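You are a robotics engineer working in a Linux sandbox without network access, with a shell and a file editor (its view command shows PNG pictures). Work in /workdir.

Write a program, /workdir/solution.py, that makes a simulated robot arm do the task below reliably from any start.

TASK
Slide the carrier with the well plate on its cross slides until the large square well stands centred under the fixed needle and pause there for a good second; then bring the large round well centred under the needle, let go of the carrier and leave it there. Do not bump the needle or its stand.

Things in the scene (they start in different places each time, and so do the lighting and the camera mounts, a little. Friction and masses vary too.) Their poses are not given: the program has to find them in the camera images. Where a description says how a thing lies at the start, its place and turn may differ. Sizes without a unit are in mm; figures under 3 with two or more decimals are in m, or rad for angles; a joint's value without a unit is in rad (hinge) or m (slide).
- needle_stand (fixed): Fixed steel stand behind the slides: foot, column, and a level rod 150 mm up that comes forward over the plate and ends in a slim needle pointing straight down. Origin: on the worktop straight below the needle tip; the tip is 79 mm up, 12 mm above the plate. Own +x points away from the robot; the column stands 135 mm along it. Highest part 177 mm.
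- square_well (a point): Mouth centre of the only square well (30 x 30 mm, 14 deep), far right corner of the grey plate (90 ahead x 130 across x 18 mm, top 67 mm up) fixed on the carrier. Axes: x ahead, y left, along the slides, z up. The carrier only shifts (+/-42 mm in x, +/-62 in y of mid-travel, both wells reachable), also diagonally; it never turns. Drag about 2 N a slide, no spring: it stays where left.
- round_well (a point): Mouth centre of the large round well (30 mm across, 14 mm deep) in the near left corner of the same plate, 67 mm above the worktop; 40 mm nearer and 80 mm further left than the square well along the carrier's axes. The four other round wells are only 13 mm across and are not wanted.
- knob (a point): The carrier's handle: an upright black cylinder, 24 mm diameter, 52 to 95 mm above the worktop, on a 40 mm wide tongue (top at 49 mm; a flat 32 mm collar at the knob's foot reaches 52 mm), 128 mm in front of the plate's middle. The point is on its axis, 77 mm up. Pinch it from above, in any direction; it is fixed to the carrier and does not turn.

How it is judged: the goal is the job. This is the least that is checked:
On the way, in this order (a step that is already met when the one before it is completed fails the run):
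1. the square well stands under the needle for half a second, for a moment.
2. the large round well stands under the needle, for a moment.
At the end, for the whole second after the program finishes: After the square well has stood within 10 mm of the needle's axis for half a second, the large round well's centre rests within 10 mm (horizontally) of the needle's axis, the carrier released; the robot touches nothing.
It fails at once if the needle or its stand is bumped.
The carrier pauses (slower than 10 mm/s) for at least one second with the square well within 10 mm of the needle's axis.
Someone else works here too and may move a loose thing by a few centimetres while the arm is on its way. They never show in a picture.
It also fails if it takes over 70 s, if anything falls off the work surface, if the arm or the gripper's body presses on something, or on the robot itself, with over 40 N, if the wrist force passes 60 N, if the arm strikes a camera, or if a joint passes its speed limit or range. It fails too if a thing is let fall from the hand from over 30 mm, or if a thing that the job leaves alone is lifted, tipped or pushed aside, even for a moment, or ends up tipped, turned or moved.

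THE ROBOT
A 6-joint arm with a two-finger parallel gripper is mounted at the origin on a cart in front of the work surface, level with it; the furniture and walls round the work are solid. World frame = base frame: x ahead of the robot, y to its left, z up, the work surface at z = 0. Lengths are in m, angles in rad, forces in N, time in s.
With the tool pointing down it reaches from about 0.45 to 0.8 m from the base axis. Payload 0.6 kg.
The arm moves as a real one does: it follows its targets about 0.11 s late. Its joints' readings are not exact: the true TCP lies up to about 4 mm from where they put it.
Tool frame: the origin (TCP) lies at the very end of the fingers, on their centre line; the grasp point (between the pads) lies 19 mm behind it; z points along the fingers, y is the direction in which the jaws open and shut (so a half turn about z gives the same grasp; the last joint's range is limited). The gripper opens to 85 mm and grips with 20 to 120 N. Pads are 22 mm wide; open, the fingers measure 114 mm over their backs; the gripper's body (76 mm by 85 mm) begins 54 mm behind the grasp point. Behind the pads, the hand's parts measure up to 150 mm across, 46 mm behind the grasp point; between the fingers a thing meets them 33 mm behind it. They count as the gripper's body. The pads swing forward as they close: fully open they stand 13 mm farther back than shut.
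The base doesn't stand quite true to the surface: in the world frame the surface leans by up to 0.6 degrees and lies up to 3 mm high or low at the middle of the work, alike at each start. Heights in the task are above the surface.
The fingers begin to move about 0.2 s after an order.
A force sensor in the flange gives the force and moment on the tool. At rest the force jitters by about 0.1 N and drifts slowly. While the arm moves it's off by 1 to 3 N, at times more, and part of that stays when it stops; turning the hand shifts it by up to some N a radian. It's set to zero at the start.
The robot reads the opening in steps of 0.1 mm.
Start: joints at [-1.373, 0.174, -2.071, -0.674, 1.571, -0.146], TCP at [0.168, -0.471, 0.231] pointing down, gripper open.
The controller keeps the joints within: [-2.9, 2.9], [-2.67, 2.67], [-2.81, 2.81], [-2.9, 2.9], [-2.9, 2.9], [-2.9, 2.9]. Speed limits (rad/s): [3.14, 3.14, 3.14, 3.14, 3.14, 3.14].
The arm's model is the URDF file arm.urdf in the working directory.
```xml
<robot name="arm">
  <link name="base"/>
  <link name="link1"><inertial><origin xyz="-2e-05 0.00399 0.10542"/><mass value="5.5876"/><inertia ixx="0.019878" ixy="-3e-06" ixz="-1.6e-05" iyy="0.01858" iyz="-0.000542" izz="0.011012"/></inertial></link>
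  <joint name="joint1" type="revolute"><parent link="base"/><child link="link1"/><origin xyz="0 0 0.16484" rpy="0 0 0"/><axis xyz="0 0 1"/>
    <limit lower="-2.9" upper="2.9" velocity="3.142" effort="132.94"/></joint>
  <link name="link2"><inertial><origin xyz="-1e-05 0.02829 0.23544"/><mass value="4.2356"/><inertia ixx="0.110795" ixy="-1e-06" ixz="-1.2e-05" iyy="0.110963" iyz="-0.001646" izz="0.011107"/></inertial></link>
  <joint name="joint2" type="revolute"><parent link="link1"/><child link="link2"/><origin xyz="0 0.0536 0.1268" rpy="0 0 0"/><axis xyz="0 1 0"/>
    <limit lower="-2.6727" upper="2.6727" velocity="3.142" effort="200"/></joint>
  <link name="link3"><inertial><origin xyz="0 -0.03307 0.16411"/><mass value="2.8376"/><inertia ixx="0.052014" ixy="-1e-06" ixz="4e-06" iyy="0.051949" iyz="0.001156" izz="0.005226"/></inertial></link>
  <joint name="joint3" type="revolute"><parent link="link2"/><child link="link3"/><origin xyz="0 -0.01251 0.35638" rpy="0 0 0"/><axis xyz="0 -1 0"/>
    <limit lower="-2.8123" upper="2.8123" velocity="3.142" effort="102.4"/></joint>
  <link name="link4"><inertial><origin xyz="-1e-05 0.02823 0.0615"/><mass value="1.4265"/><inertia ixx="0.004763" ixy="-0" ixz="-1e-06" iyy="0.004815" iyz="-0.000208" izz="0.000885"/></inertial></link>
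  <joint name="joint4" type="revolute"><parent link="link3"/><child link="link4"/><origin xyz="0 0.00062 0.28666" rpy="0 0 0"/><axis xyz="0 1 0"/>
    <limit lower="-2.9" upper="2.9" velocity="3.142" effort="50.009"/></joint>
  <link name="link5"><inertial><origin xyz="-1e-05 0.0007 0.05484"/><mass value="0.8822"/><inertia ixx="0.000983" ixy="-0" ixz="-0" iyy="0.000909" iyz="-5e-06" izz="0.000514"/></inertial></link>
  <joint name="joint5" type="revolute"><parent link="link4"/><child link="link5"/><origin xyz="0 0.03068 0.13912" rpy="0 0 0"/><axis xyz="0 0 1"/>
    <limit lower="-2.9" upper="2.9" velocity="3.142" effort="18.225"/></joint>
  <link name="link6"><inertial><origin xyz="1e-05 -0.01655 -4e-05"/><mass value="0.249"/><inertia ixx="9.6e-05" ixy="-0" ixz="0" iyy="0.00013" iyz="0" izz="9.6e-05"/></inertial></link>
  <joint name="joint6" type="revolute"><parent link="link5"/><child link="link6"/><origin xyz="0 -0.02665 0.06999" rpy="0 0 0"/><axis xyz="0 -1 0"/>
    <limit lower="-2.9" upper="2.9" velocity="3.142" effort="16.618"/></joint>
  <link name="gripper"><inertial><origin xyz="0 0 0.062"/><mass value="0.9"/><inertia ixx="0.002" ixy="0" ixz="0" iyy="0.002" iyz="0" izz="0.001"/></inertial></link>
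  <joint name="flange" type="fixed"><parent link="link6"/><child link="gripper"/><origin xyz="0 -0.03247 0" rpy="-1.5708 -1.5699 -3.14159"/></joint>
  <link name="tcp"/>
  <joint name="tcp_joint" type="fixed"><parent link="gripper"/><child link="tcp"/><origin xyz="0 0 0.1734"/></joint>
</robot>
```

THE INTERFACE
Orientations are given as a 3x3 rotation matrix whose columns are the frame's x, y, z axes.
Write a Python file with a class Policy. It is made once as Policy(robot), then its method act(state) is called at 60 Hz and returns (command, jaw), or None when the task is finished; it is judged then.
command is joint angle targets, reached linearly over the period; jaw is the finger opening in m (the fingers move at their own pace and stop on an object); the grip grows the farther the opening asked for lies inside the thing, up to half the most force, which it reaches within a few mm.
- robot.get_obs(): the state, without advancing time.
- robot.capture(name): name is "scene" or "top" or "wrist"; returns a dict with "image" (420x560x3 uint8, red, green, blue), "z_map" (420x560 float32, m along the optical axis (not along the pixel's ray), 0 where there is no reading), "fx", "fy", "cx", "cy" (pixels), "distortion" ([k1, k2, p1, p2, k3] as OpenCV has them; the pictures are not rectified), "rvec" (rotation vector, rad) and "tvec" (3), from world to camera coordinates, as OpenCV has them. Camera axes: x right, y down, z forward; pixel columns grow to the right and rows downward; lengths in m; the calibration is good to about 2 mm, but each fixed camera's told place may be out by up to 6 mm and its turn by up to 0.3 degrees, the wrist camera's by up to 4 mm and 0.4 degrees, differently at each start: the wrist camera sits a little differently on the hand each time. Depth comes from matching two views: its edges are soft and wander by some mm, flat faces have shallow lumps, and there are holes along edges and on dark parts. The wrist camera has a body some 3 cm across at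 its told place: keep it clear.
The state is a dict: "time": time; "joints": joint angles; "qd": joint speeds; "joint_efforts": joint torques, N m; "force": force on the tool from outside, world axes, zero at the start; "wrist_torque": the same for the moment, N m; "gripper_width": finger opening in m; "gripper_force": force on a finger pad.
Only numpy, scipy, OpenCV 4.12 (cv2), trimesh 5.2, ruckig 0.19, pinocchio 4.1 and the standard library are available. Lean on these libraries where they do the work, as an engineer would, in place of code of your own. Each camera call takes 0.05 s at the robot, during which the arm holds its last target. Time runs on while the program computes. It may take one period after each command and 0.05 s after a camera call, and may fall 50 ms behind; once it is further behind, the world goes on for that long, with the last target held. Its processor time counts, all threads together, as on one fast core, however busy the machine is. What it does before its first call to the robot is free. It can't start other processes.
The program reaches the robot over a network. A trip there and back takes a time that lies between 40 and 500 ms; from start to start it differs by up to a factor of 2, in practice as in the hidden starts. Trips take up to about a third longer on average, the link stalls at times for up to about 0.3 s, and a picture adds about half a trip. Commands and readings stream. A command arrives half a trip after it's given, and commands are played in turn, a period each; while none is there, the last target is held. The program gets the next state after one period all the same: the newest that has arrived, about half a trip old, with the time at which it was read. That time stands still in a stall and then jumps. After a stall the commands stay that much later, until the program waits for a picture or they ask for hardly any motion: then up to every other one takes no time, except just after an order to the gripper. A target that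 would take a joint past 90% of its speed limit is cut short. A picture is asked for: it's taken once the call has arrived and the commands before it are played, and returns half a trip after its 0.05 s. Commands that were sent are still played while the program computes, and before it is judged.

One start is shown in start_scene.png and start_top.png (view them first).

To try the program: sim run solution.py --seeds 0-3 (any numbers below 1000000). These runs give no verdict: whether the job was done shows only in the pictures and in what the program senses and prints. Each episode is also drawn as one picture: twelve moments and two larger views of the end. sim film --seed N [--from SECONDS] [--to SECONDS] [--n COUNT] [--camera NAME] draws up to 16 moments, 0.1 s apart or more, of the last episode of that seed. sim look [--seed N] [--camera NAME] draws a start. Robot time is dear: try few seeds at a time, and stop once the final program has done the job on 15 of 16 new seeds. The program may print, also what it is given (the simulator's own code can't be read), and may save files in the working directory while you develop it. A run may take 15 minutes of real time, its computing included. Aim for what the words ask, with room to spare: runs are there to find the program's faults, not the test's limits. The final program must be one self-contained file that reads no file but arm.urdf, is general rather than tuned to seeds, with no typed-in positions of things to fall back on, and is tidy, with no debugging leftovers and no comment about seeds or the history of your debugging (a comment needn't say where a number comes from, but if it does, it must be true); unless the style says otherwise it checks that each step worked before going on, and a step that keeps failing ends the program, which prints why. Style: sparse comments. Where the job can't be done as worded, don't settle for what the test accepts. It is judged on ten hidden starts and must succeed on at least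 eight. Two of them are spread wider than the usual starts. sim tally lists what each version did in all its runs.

View /workdir/start_scene.png

View /workdir/start_top.png

```bash
cd /workdir; ls -la; cat arm.urdf | head -60; sim --help; sim run --help; sim look --help; nproc
```

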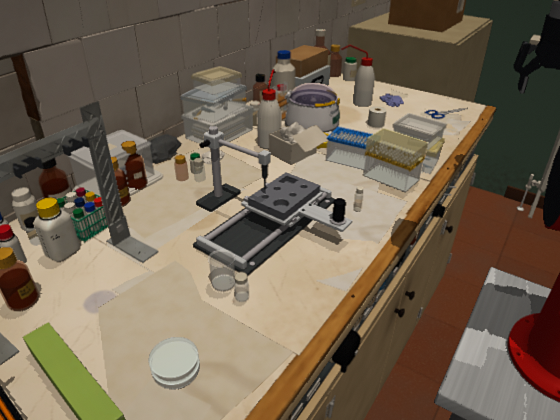

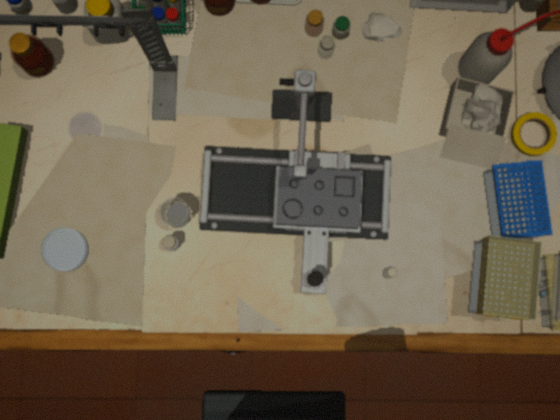

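```text
total 704
drwxr-xr-x  3 agent agent   4096 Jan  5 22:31 .
drwxr-xr-x 23 root  root    4096 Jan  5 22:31 ..
-rw-r--r--  1 agent agent   3061 Jan  1  1970 arm.urdf
drwxr-xr-x  2 agent agent   4096 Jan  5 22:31 pics
-rw-r--r--  1 agent agent 325951 Jan  1  1970 start_scene.png
-rw-r--r--  1 agent agent 373020 Jan  1  1970 start_top.png
<robot name="arm">
  <link name="base"/>
  <link name="link1"><inertial><origin xyz="-2e-05 0.00399 0.10542"/><mass value="5.5876"/><inertia ixx="0.019878" ixy="-3e-06" ixz="-1.6e-05" iyy="0.01858" iyz="-0.000542" izz="0.011012"/></inertial></link>
  <joint name="joint1" type="revolute"><parent link="base"/><child link="link1"/><origin xyz="0 0 0.16484" rpy="0 0 0"/><axis xyz="0 0 1"/>
    <limit lower="-2.9" upper="2.9" velocity="3.142" effort="132.94"/></joint>
  <link name="link2"><inertial><origin xyz="-1e-05 0.02829 0.23544"/><mass value="4.2356"/><inertia ixx="0.110795" ixy="-1e-06" ixz="-1.2e-05" iyy="0.110963" iyz="-0.001646" izz="0.011107"/></inertial></link>
  <joint name="joint2" type="revolute"><parent link="link1"/><child link="link2"/><origin xyz="0 0.0536 0.1268" rpy="0 0 0"/><axis xyz="0 1 0"/>
    <limit lower="-2.6727" upper="2.6727" velocity="3.142" effort="200"/></joint>
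  <link name="link3"><inertial><origin xyz="0 -0.03307 0.16411"/><mass value="2.8376"/><inertia ixx="0.052014" ixy="-1e-06" ixz="4e-06" iyy="0.051949" iyz="0.001156" izz="0.005226"/></inertial></link>
  <joint name="joint3" type="revolute"><parent link="link2"/><child link="link3"/><origin xyz="0 -0.01251 0.35638" rpy="0 0 0"/><axis xyz="0 -1 0"/>
    <limit lower="-2.8123" upper="2.8123" velocity="3.142" effort="102.4"/></joint>
  <link name="link4"><inertial><origin xyz="-1e-05 0.02823 0.0615"/><mass value="1.4265"/><inertia ixx="0.004763" ixy="-0" ixz="-1e-06" iyy="0.004815" iyz="-0.000208" izz="0.000885"/></inertial></link>
  <joint name="joint4" type="revolute"><parent link="link3"/><child link="link4"/><origin xyz="0 0.00062 0.28666" rpy="0 0 0"/><axis xyz="0 1 0"/>
    <limit lower="-2.9" upper="2.9" velocity="3.142" effort="50.009"/></joint>
  <link name="link5"><inertial><origin xyz="-1e-05 0.0007 0.05484"/><mass value="0.8822"/><inertia ixx="0.000983" ixy="-0" ixz="-0" iyy="0.000909" iyz="-5e-06" izz="0.000514"/></inertial></link>
  <joint name="joint5" type="revolute"><parent link="link4"/><child link="link5"/><origin xyz="0 0.03068 0.13912" rpy="0 0 0"/><axis xyz="0 0 1"/>
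    <limit lower="-2.9" upper="2.9" velocity="3.142" effort="18.225"/></joint>
  <link name="link6"><inertial><origin xyz="1e-05 -0.01655 -4e-05"/><mass value="0.249"/><inertia ixx="9.6e-05" ixy="-0" ixz="0" iyy="0.00013" iyz="0" izz="9.6e-05"/></inertial></link>
  <joint name="joint6" type="revolute"><parent link="link5"/><child link="link6"/><origin xyz="0 -0.02665 0.06999" rpy="0 0 0"/><axis xyz="0 -1 0"/>
    <limit lower="-2.9" upper="2.9" velocity="3.142" effort="16.618"/></joint>
  <link name="gripper"><inertial><origin xyz="0 0 0.062"/><mass value="0.9"/><inertia ixx="0.002" ixy="0" ixz="0" iyy="0.002" iyz="0" izz="0.001"/></inertial></link>
  <joint name="flange" type="fixed"><parent link="link6"/><child link="gripper"/><origin xyz="0 -0.03247 0" rpy="-1.5708 -1.5699 -3.14159"/></joint>
  <link name="tcp"/>
  <joint name="tcp_joint" type="fixed"><parent link="gripper"/><child link="tcp"/><origin xyz="0 0 0.1734"/></joint>
</robot>usage: sim [-h] {run,look,film,tally} ...

positional arguments:
  {run,look,film,tally}

options:
  -h, --help            show this help message and exit
usage: sim run [-h] [--seeds SEEDS] [--film] program

positional arguments:
  program

options:
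  -h, --help     show this help message and exit
  --seeds SEEDS
  --film
usage: sim look [-h] [--seed SEED] [--camera CAMERA]

options:
  -h, --help       show this help message and exit
  --seed SEED
  --camera CAMERA
4
```

```bash
cd /workdir; mkdir -p dev; cat > dev/grab.py <<'E'
import numpy as np, pickle, time, os
class Policy:
    def __init__(s, robot):
        s.r=robot
    def act(s, st):
        d={}
        for n in ("scene","top","wrist"):
            d[n]=s.r.capture(n); print(n, s.r.get_obs()["time"])
        d['st']=st
        k=len([f for f in os.listdir('dev') if f.startswith('g_')])
        pickle.dump(d,open('dev/g_%d_%d.pkl'%(k,int(abs(d['top']['tvec'][0])*1e6)),'wb'))
        print(st)
        for n in ("scene","top","wrist"): print({k:v for k,v in d[n].items() if k not in('image','z_map')})
        return None
E
sim run dev/grab.py --seeds 0-3; ls dev pics; for s in 4 5 6 7; do sim look --seed $s --camera top; done; sim look --seed 0 --camera wrist
```

```text
seed 0: ran (2.48 s)
  peaks (forces smoothed over 0.04 s; joint_speed as a share of its limit): {'wrist_N': 0.05, 'joint_speed': 0.0}
  printed:
    scene 0.2667
    top 0.6833
    wrist 1.05
    {'time': 0.0, 'joints': array([-1.37326704,  0.17370831, -2.08002073, -0.66851817,  1.57082203,
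           -0.14624664]), 'qd': array([ 0.00203544, -0.00129434, -0.00312891, -0.00197337, -0.00204872,
           -0.00063346]), 'joint_efforts': array([-9.51648226e-02, -2.43889801e+01,  1.57467859e+01, -4.66085237e+00,
           -6.74003066e-03,  2.01618229e-03]), 'force': array([0., 0., 0.]), 'wrist_torque': array([-6.89360063e-05, -9.69951632e-04,  5.86733829e-04]), 'gripper_force': 0.0, 'gripper_width': 0.08544600000000001}
    {'fx': 440.76952415198485, 'fy': 440.76952415198485, 'cx': 273.1782111193352, 'cy': 204.48321533175434, 'distortion': array([-0.09477367,  0.        ,  0.        ,  0.        ,  0.        ]), 'rvec': array([ 0.70953306, -2.42490088,  1.30536511]), 'tvec': array([0.42698145, 0.22538312, 0.6028053 ])}
    {'fx': 835.7764854271154, 'fy': 835.7764854271154, 'cx': 282.7796342994274, 'cy': 199.9748192027149, 'distortion': array([0.0456655, 0.       , 0.       , 0.       , 0.       ]), 'rvec': array([ 2.15945699, -2.15353241,  0.13869751]), 'tvec': array([-8.55044143e-04,  5.67391618e-01,  1.32023108e+00])}
    {'fx': 456.9158231354857, 'fy': 456.9158231354857, 'cx': 276.76832805228196, 'cy': 205.95224949540636, 'distortion': array([-0.10989692,  0.        ,  0.        ,  0.        ,  0.        ]), 'rvec': array([-0.52225976,  3.01446041,  0.45436344]), 'tvec': array([-4.86050491e-04,  4.35227209e-01,  5.18252526e-01])}
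seed 1: ran (2.85 s)
  peaks (forces smoothed over 0.04 s; joint_speed as a share of its limit): {'wrist_N': 0.05, 'joint_speed': 0.0}
  printed:
    scene 0.3417
    top 0.925
    wrist 1.4083
    {'time': 0.0, 'joints': array([-1.37324535,  0.17372818, -2.08005098, -0.66853976,  1.57082816,
           -0.14618927]), 'qd': array([ 1.44318303e-04,  3.87688910e-05, -2.72556873e-03, -9.49028577e-04,
            3.21366500e-03,  1.75269159e-03]), 'joint_efforts': array([-9.40519339e-02, -2.43957097e+01,  1.57493259e+01, -4.66009023e+00,
           -1.06899719e-03,  4.74245540e-03]), 'force': array([0., 0., 0.]), 'wrist_torque': array([0.01124229, 0.00749443, 0.00423622]), 'gripper_force': 0.0, 'gripper_width': 0.08544600000000001}
    {'fx': 440.76952415198485, 'fy': 440.76952415198485, 'cx': 273.1782111193352, 'cy': 204.48321533175434, 'distortion': array([-0.09477367,  0.        ,  0.        ,  0.        ,  0.        ]), 'rvec': array([ 0.7843756 , -2.39922153,  1.29182449]), 'tvec': array([0.46164197, 0.24012122, 0.59471147])}
    {'fx': 835.7764854271154, 'fy': 835.7764854271154, 'cx': 282.7796342994274, 'cy': 199.9748192027149, 'distortion': array([0.0456655, 0.       , 0.       , 0.       , 0.       ]), 'rvec': array([ 2.15058575, -2.19190792,  0.11708724]), 'tvec': array([-0.00659679,  0.53428127,  1.32927295])}
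    {'fx': 456.9158231354857, 'fy': 456.9158231354857, 'cx': 276.76832805228196, 'cy': 205.95224949540636, 'distortion': array([-0.10989692,  0.        ,  0.        ,  0.        ,  0.        ]), 'rvec': array([-0.52225792,  3.01446201,  0.45435424]), 'tvec': array([-4.84187143e-04,  4.35231266e-01,  5.18250116e-01])}
seed 2: ran (2.66 s)
  peaks (forces smoothed over 0.04 s; joint_speed as a share of its limit): {'wrist_N': 0.05, 'joint_speed': 0.0}
  printed:
    scene 0.3167
    top 0.775
    wrist 1.225
    {'time': 0.0, 'joints': array([-1.37321616,  0.17372893, -2.08003703, -0.66852019,  1.57080456,
           -0.14617187]), 'qd': array([-0.00019671, -0.00166865,  0.00134874,  0.00015148,  0.00188857,
           -0.00264431]), 'joint_efforts': array([-9.51463865e-02, -2.44002335e+01,  1.57465854e+01, -4.66095468e+00,
           -6.27436273e-03, -3.73335430e-03]), 'force': array([0., 0., 0.]), 'wrist_torque': array([-0.00017258,  0.00163326,  0.00123163]), 'gripper_force': 0.0, 'gripper_width': 0.08544600000000001}
    {'fx': 440.76952415198485, 'fy': 440.76952415198485, 'cx': 273.1782111193352, 'cy': 204.48321533175434, 'distortion': array([-0.09477367,  0.        ,  0.        ,  0.        ,  0.        ]), 'rvec': array([ 0.77354639, -2.41602764,  1.29681728]), 'tvec': array([0.42483386, 0.24241679, 0.60397874])}
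    {'fx': 835.7764854271154, 'fy': 835.7764854271154, 'cx': 282.7796342994274, 'cy': 199.9748192027149, 'distortion': array([0.0456655, 0.       , 0.       , 0.       , 0.       ]), 'rvec': array([ 2.1232286 , -2.18715445,  0.12779774]), 'tvec': array([0.00489501, 0.55182403, 1.34813934])}
    {'fx': 456.9158231354857, 'fy': 456.9158231354857, 'cx': 276.76832805228196, 'cy': 205.95224949540636, 'distortion': array([-0.10989692,  0.        ,  0.        ,  0.        ,  0.        ]), 'rvec': array([-0.52225891,  3.01446258,  0.45435273]), 'tvec': array([-4.80587376e-04,  4.35234981e-01,  5.18247235e-01])}
seed 3: ran (2.63 s)
  peaks (forces smoothed over 0.04 s; joint_speed as a share of its limit): {'wrist_N': 0.05, 'joint_speed': 0.0}
  printed:
    scene 0.3
    top 0.7417
    wrist 1.2083
    {'time': 0.0, 'joints': array([-1.37323719,  0.17372502, -2.0800587 , -0.66852265,  1.57085735,
           -0.1462007 ]), 'qd': array([-6.47075040e-04,  9.23067077e-04, -9.10214982e-05,  6.95849875e-04,
           -3.08715306e-04, -2.00210449e-03]), 'joint_efforts': array([-9.94416842e-02, -2.44078338e+01,  1.57454292e+01, -4.65519710e+00,
           -3.85263563e-03, -7.72569598e-04]), 'force': array([0., 0., 0.]), 'wrist_torque': array([-0.00885043,  0.00138622,  0.00674691]), 'gripper_force': 0.0, 'gripper_width': 0.08544600000000001}
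    {'fx': 440.76952415198485, 'fy': 440.76952415198485, 'cx': 273.1782111193352, 'cy': 204.48321533175434, 'distortion': array([-0.09477367,  0.        ,  0.        ,  0.        ,  0.        ]), 'rvec': array([ 0.80667094, -2.40609995,  1.30767949]), 'tvec': array([0.43624057, 0.2573984 , 0.60629503])}
    {'fx': 835.7764854271154, 'fy': 835.7764854271154, 'cx': 282.7796342994274, 'cy': 199.9748192027149, 'distortion': array([0.0456655, 0.       , 0.       , 0.       , 0.       ]), 'rvec': array([ 2.14945856, -2.17686769,  0.11505607]), 'tvec': array([-0.00523956,  0.54816697,  1.34883086])}
    {'fx': 456.9158231354857, 'fy': 456.9158231354857, 'cx': 276.76832805228196, 'cy': 205.95224949540636, 'distortion': array([-0.10989692,  0.        ,  0.        ,  0.        ,  0.        ]), 'rvec': array([-0.52225873,  3.01446264,  0.45435042]), 'tvec': array([-4.84920852e-04,  4.35233519e-01,  5.18251654e-01])}
4 run
dev:
g_0_855.pkl
g_1_4895.pkl
g_2_5239.pkl
g_3_6596.pkl
grab.py

pics:
picture: /workdir/pics/look_1.png
picture: /workdir/pics/look_2.png
picture: /workdir/pics/look_3.png
picture: /workdir/pics/look_4.png
picture: /workdir/pics/look_5.png
```

```bash
cd /workdir; cat > dev/v.py <<'E'
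import pickle,glob,cv2,numpy as np, pinocchio as pin
np.set_printoptions(precision=4,suppress=True)
def cloud(c):
    K=np.array([[c['fx'],0,c['cx']],[0,c['fy'],c['cy']],[0,0,1]])
    u,v=np.meshgrid(np.arange(560.),np.arange(420.))
    n=cv2.undistortPoints(np.stack([u,v],-1).reshape(-1,1,2),K,c['distortion']).reshape(420,560,2)
    P=np.dstack([n,np.ones((420,560))])*c['z_map'][...,None]
    R=cv2.Rodrigues(c['rvec'])[0]
    return (P-c['tvec'])@R
if __name__=="__main__":
  rows=[]
  m=pin.buildModelFromUrdf('arm.urdf');D=m.createData()
  for f in sorted(glob.glob('dev/g_*.pkl')):
    d=pickle.load(open(f,'rb'))
    row=[]
    for n in('top','scene'):
        c=d[n];W=cloud(c)
        h=cv2.applyColorMap(np.clip((W[...,2]+.01)/.19*255,0,255).astype('u1'),cv2.COLORMAP_TURBO);h[c['z_map']==0]=0
        sl=np.s_[50:320,160:430] if n=='top' else np.s_[70:340,130:400]
        row+=[cv2.resize(x[sl],None,fx=1.8,fy=1.8,interpolation=cv2.INTER_CUBIC) for x in(c['image'][...,::-1],h)]
    for n in('top','scene','wrist'):
        c=d[n];R=cv2.Rodrigues(c['rvec'])[0];print(n,-R.T@c['tvec'])
    pin.framesForwardKinematics(m,D,d['st']['joints']);T=D.oMf[m.getFrameId('tcp')]
    print(T.homogeneous); print((T.inverse()*pin.SE3(R.T,-R.T@c['tvec'])).homogeneous)
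    rows.append(np.hstack(row))
  cv2.imwrite('dev/a.png',np.vstack(rows))
  im=[cv2.resize(cv2.imread('pics/look_%d.png'%i),(560,420)) for i in (1,2,3,4,5,5)]
  cv2.imwrite('dev/b.png',np.vstack([np.hstack(im[:3]),np.hstack(im[3:])]))
E
python3 dev/v.py
```

View /workdir/dev/a.png

View /workdir/dev/b.png

```text
top [0.3956 0.0025 1.3814]
scene [0.1338 0.5475 0.5281]
wrist [ 0.1899 -0.5359  0.3672]
[[ 0.3362 -0.9418 -0.0028  0.1671]
 [-0.9417 -0.3362  0.0141 -0.466 ]
 [-0.0143 -0.0021 -0.9999  0.2262]
 [ 0.      0.      0.      1.    ]]
[[-0.0001 -0.9598 -0.2807  0.0715]
 [ 1.     -0.0001 -0.0001  0.0017]
 [ 0.0001 -0.2807  0.9598 -0.1419]
 [ 0.      0.      0.      1.    ]]
top [ 0.3816 -0.0157  1.4058]
scene [0.1291 0.5472 0.5366]
wrist [ 0.1899 -0.5359  0.3671]
[[ 0.3362 -0.9418 -0.0028  0.1671]
 [-0.9417 -0.3362  0.0142 -0.466 ]
 [-0.0143 -0.0021 -0.9999  0.2262]
 [ 0.      0.      0.      1.    ]]
[[-0.0001 -0.9598 -0.2807  0.0715]
 [ 1.     -0.     -0.0001  0.0018]
 [ 0.0001 -0.2807  0.9598 -0.142 ]
 [ 0.      0.      0.      1.    ]]
top [ 0.3969 -0.0162  1.4008]
scene [0.1387 0.5588 0.5409]
wrist [ 0.1899 -0.5359  0.3672]
[[ 0.3362 -0.9418 -0.0028  0.1671]
 [-0.9417 -0.3362  0.0142 -0.4659]
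 [-0.0143 -0.0022 -0.9999  0.2262]
 [ 0.      0.      0.      1.    ]]
[[-0.0001 -0.9598 -0.2807  0.0715]
 [ 1.     -0.0001 -0.      0.0018]
 [ 0.     -0.2807  0.9598 -0.142 ]
 [ 0.      0.      0.      1.    ]]
top [ 0.3954 -0.0082  1.377 ]
scene [0.15   0.5659 0.5308]
wrist [ 0.1899 -0.5359  0.3672]
[[ 0.3361 -0.9418 -0.0028  0.1671]
 [-0.9417 -0.3362  0.0142 -0.466 ]
 [-0.0143 -0.0021 -0.9999  0.2262]
 [ 0.      0.      0.      1.    ]]
[[-0.0001 -0.9598 -0.2807  0.0715]
 [ 1.     -0.     -0.0001  0.0018]
 [ 0.     -0.2807  0.9598 -0.142 ]
 [ 0.      0.      0.      1.    ]]
```

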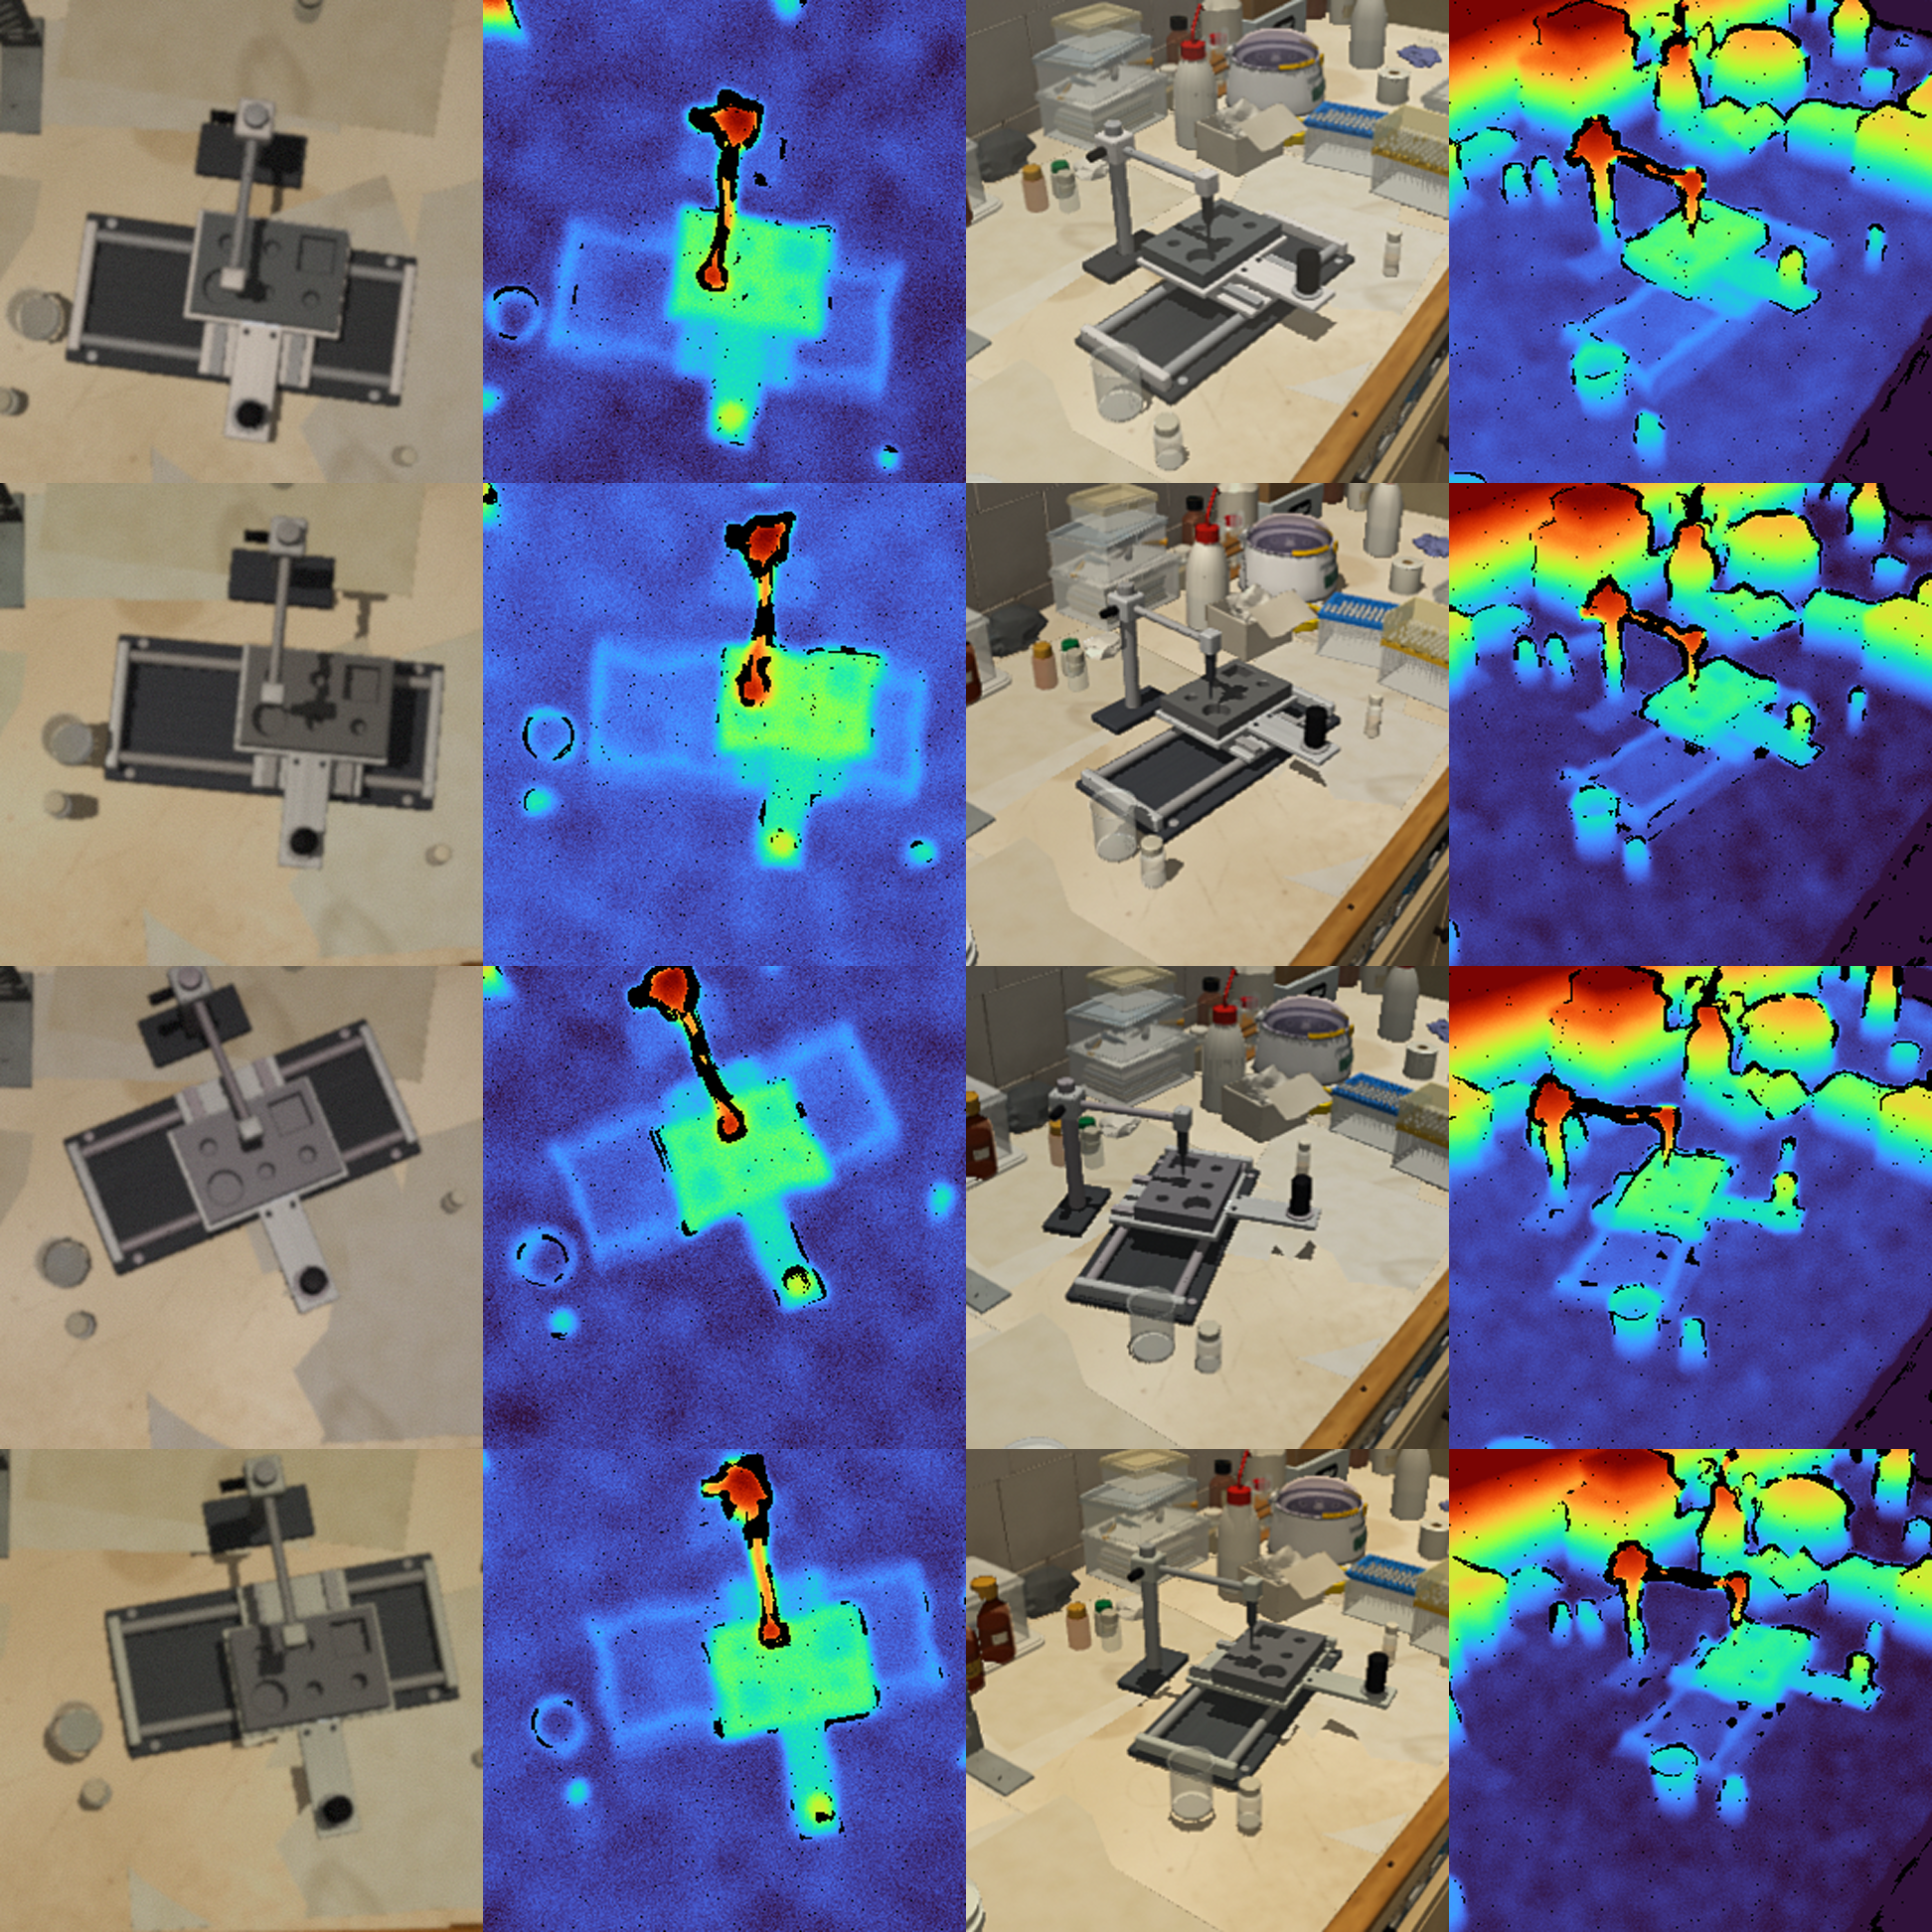

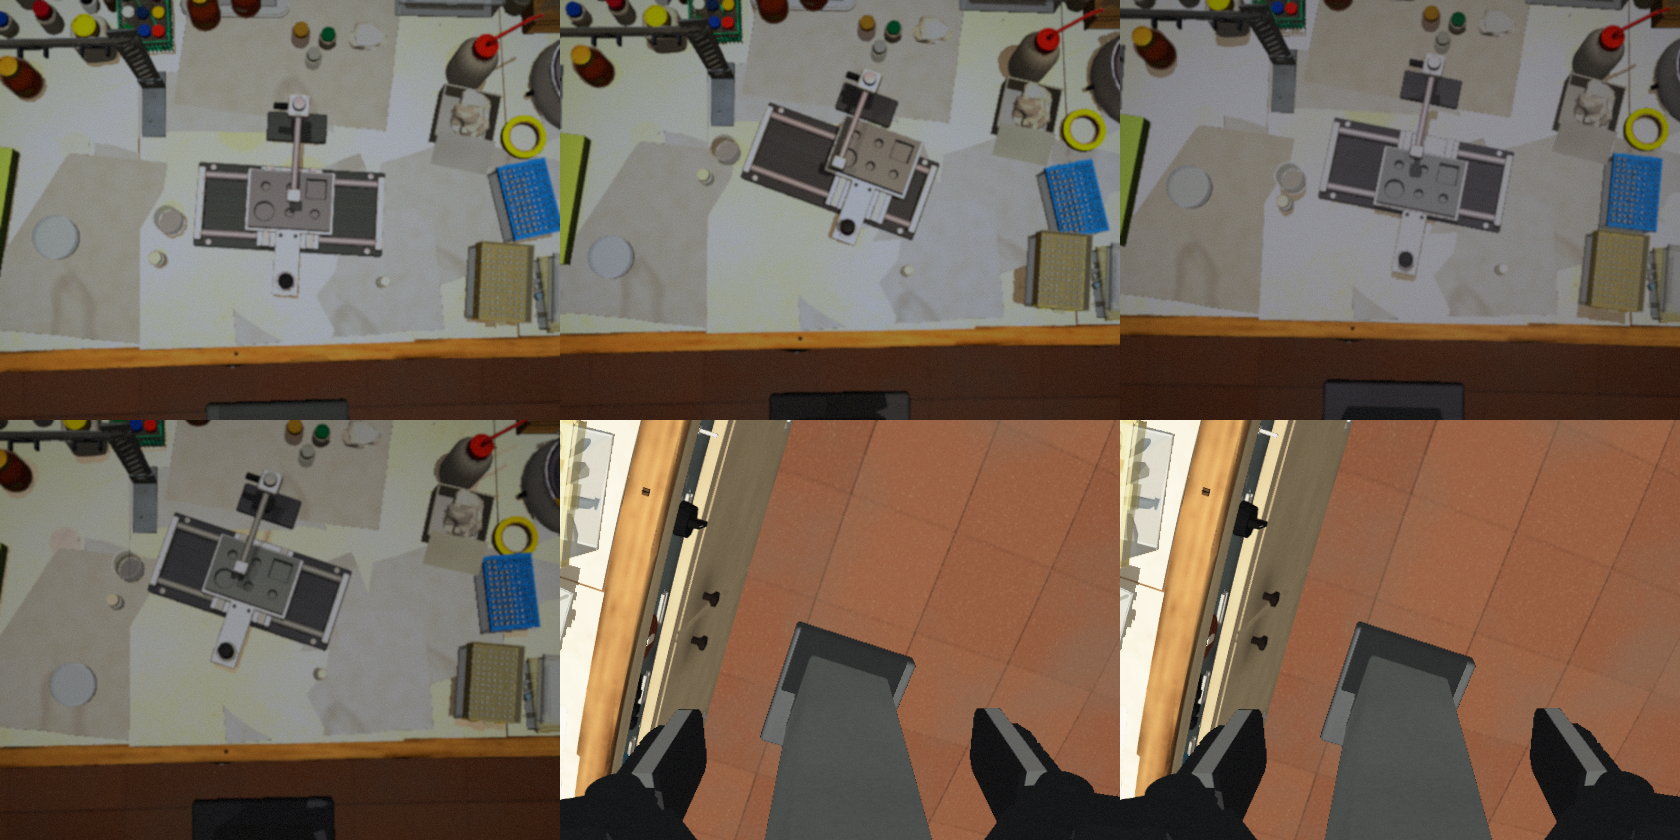

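```bash
cd /workdir; cat > dev/core.py <<'E'
import cv2
import numpy as np
import pinocchio as pin
from ruckig import InputParameter, Ruckig, Trajectory
from scipy.ndimage import map_coordinates
from scipy.optimize import least_squares

cv2.setNumThreads(1)
DT = 1 / 60
CELL = 0.003
AREA_LO, AREA_HI = np.array([0.30, -0.42]), np.array([1.05, 0.42])

def rot(yaw):
    return pin.rpy.rpyToMatrix(0.0, 0.0, float(yaw))

class View:
    def __init__(self, shot):
        self.K = np.array([[shot["fx"], 0, shot["cx"]], [0, shot["fy"], shot["cy"]], [0, 0, 1]])
        self.dist, self.rvec, self.tvec = (np.asarray(shot[k], float) for k in ("distortion", "rvec", "tvec"))
        self.R = cv2.Rodrigues(self.rvec)[0]
        self.eye = -self.R.T @ self.tvec
        self.depth = shot["z_map"]
        self.image = shot["image"]
        self.grey = cv2.cvtColor(shot["image"], cv2.COLOR_RGB2GRAY).astype(np.float32)

    def project(self, points):
        px = cv2.projectPoints(points.reshape(-1, 3), self.rvec, self.tvec, self.K, self.dist)[0]
        return px.reshape(points.shape[:-1] + (2,))

    def cloud(self):
        v, u = np.nonzero(self.depth > 0)
        rays = cv2.undistortPoints(np.c_[u, v].astype(float)[:, None], self.K, self.dist)[:, 0]
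        return (np.c_[rays, np.ones(len(u))] * self.depth[v, u, None] - self.tvec) @ self.R

def above_worktop(view):
    p = view.cloud()
    p = p[np.all((p[:, :2] > AREA_LO) & (p[:, :2] < AREA_HI), axis=1)]
    low = p[np.abs(p[:, 2]) < 0.025][::20]
    plane = least_squares(lambda c: low[:, :2] @ c[:2] + c[2] - low[:, 2], [0, 0, np.median(low[:, 2])], loss="cauchy", f_scale=0.002).x
    p[:, 2] -= p[:, :2] @ plane[:2] + plane[2]
    return p

def occupancy(points, z_lo, z_hi):
    grid = np.zeros(np.ceil((AREA_HI - AREA_LO) / CELL).astype(int) + 1, np.float32)
    ij = np.rint((points[(points[:, 2] > z_lo) & (points[:, 2] < z_hi), :2] - AREA_LO) / CELL).astype(int)
    grid[ij[:, 0], ij[:, 1]] = 1
    return grid

def stencil(yaw, reach=0.165):
    s = np.arange(-round(reach / CELL), round(reach / CELL) + 1) * CELL
    return np.moveaxis(np.stack(np.meshgrid(s, s, indexing="ij"), -1) @ rot(yaw)[:2, :2], -1, 0)

def share(grid, mask):
    return cv2.filter2D(grid, -1, (mask / mask.sum()).astype(np.float32), borderType=cv2.BORDER_CONSTANT)

def peak(score):
    ij = np.unravel_index(score.argmax(), score.shape)
    return score[ij], AREA_LO + CELL * np.array(ij)

def search_carrier(points, yaws):
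    plate, handle = occupancy(points, 0.055, 0.080), occupancy(points, 0.038, 0.105)
    best = (-1,)
    for yaw in yaws:
        x, y = stencil(yaw)
        top = (abs(x) < 0.045) & (abs(y) < 0.065)
        rim = (abs(x) < 0.060) & (abs(y) < 0.080) & ~top
        along = (x > -0.145) & (x < -0.085)
        tongue = along & (abs(y) < 0.020)
        beside = along & (abs(y) < 0.040) & ~tongue
        score, xy = peak(2 * (share(plate, top) - share(plate, rim)) + share(handle, tongue) - share(handle, beside))
        if score > best[0]:
            best = score, np.r_[xy, 0, yaw]
    return best[0] / 3, best[1]

def search_stand(points, carrier):
    x, y = stencil(carrier[3])
    local = (points - carrier[:3]) @ rot(carrier[3])
    high = occupancy(points[(abs(local[:, 0] - 0.07) < 0.16) & (abs(local[:, 1]) < 0.11)], 0.125, 0.19)
    head, column = np.hypot(x, y) < 0.011, np.hypot(x - 0.135, y) < 0.016
    rod = (x > 0) & (x < 0.135) & (abs(y) < 0.006)
    score, xy = peak(share(high, head) + share(high, column) + share(high, rod))
    return score / 3, np.r_[xy, carrier[2:]]

def ortho(view, pose, z, half=0.16, res=0.0004, c=(0,0)):
    s = np.arange(half, -half, -res)
    X, Y = np.meshgrid(s+c[0], s+c[1], indexing='ij')
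    P = np.stack([X, Y, np.full_like(X, z)], -1) @ rot(pose[3]).T + pose[:3]
    px = view.project(P).astype(np.float32)
    return cv2.remap(view.image[..., ::-1].copy(), px[..., 0], px[..., 1], cv2.INTER_CUBIC)
E
cat > dev/t1.py <<'E'
import sys,glob,pickle,time;sys.path.insert(0,'dev')
from core import *
np.set_printoptions(precision=4,suppress=True)
r=[]
for f in sorted(glob.glob('dev/g_*.pkl')):
    d=pickle.load(open(f,'rb'));t=time.process_time()
    v=View(d['top']);p=above_worktop(v)
    s,c=search_carrier(p,np.radians(np.arange(-60,61,3)));s2,n=search_stand(p,c)
    print(s,c,s2,n,(c-n)[:3]@rot(c[3]),time.process_time()-t)
    a=ortho(v,c,.067,res=.0007);b=ortho(v,n,.16,res=.0007)
    for i in(a,b):cv2.drawMarker(i,(229,229),(0,0,255),0,8)
    r.append(np.vstack([a,b]))
cv2.imwrite('dev/a.png',np.hstack(r))
E
python3 dev/t1.py
```

View /workdir/dev/a.png

```text
0.7709791 [ 0.561  -0.039   0.     -0.1047] 0.5490845 [ 0.546  -0.009   0.     -0.1047] [ 0.0181 -0.0283  0.    ] 0.7465399849999999
0.7409432 [ 0.591  -0.099   0.     -0.1571] 0.58562213 [ 0.591  -0.054   0.     -0.1571] [ 0.007  -0.0444  0.    ] 0.7192001540000001
0.74770147 [ 0.618  -0.045   0.      0.4189] 0.6000628 [ 0.63   -0.039   0.      0.4189] [-0.0134 -0.0006  0.    ] 0.771562802
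0.7492718 [ 0.57   -0.096   0.      0.1571] 0.5545152 [ 0.591  -0.075   0.      0.1571] [-0.024  -0.0175  0.    ] 0.724839469
```

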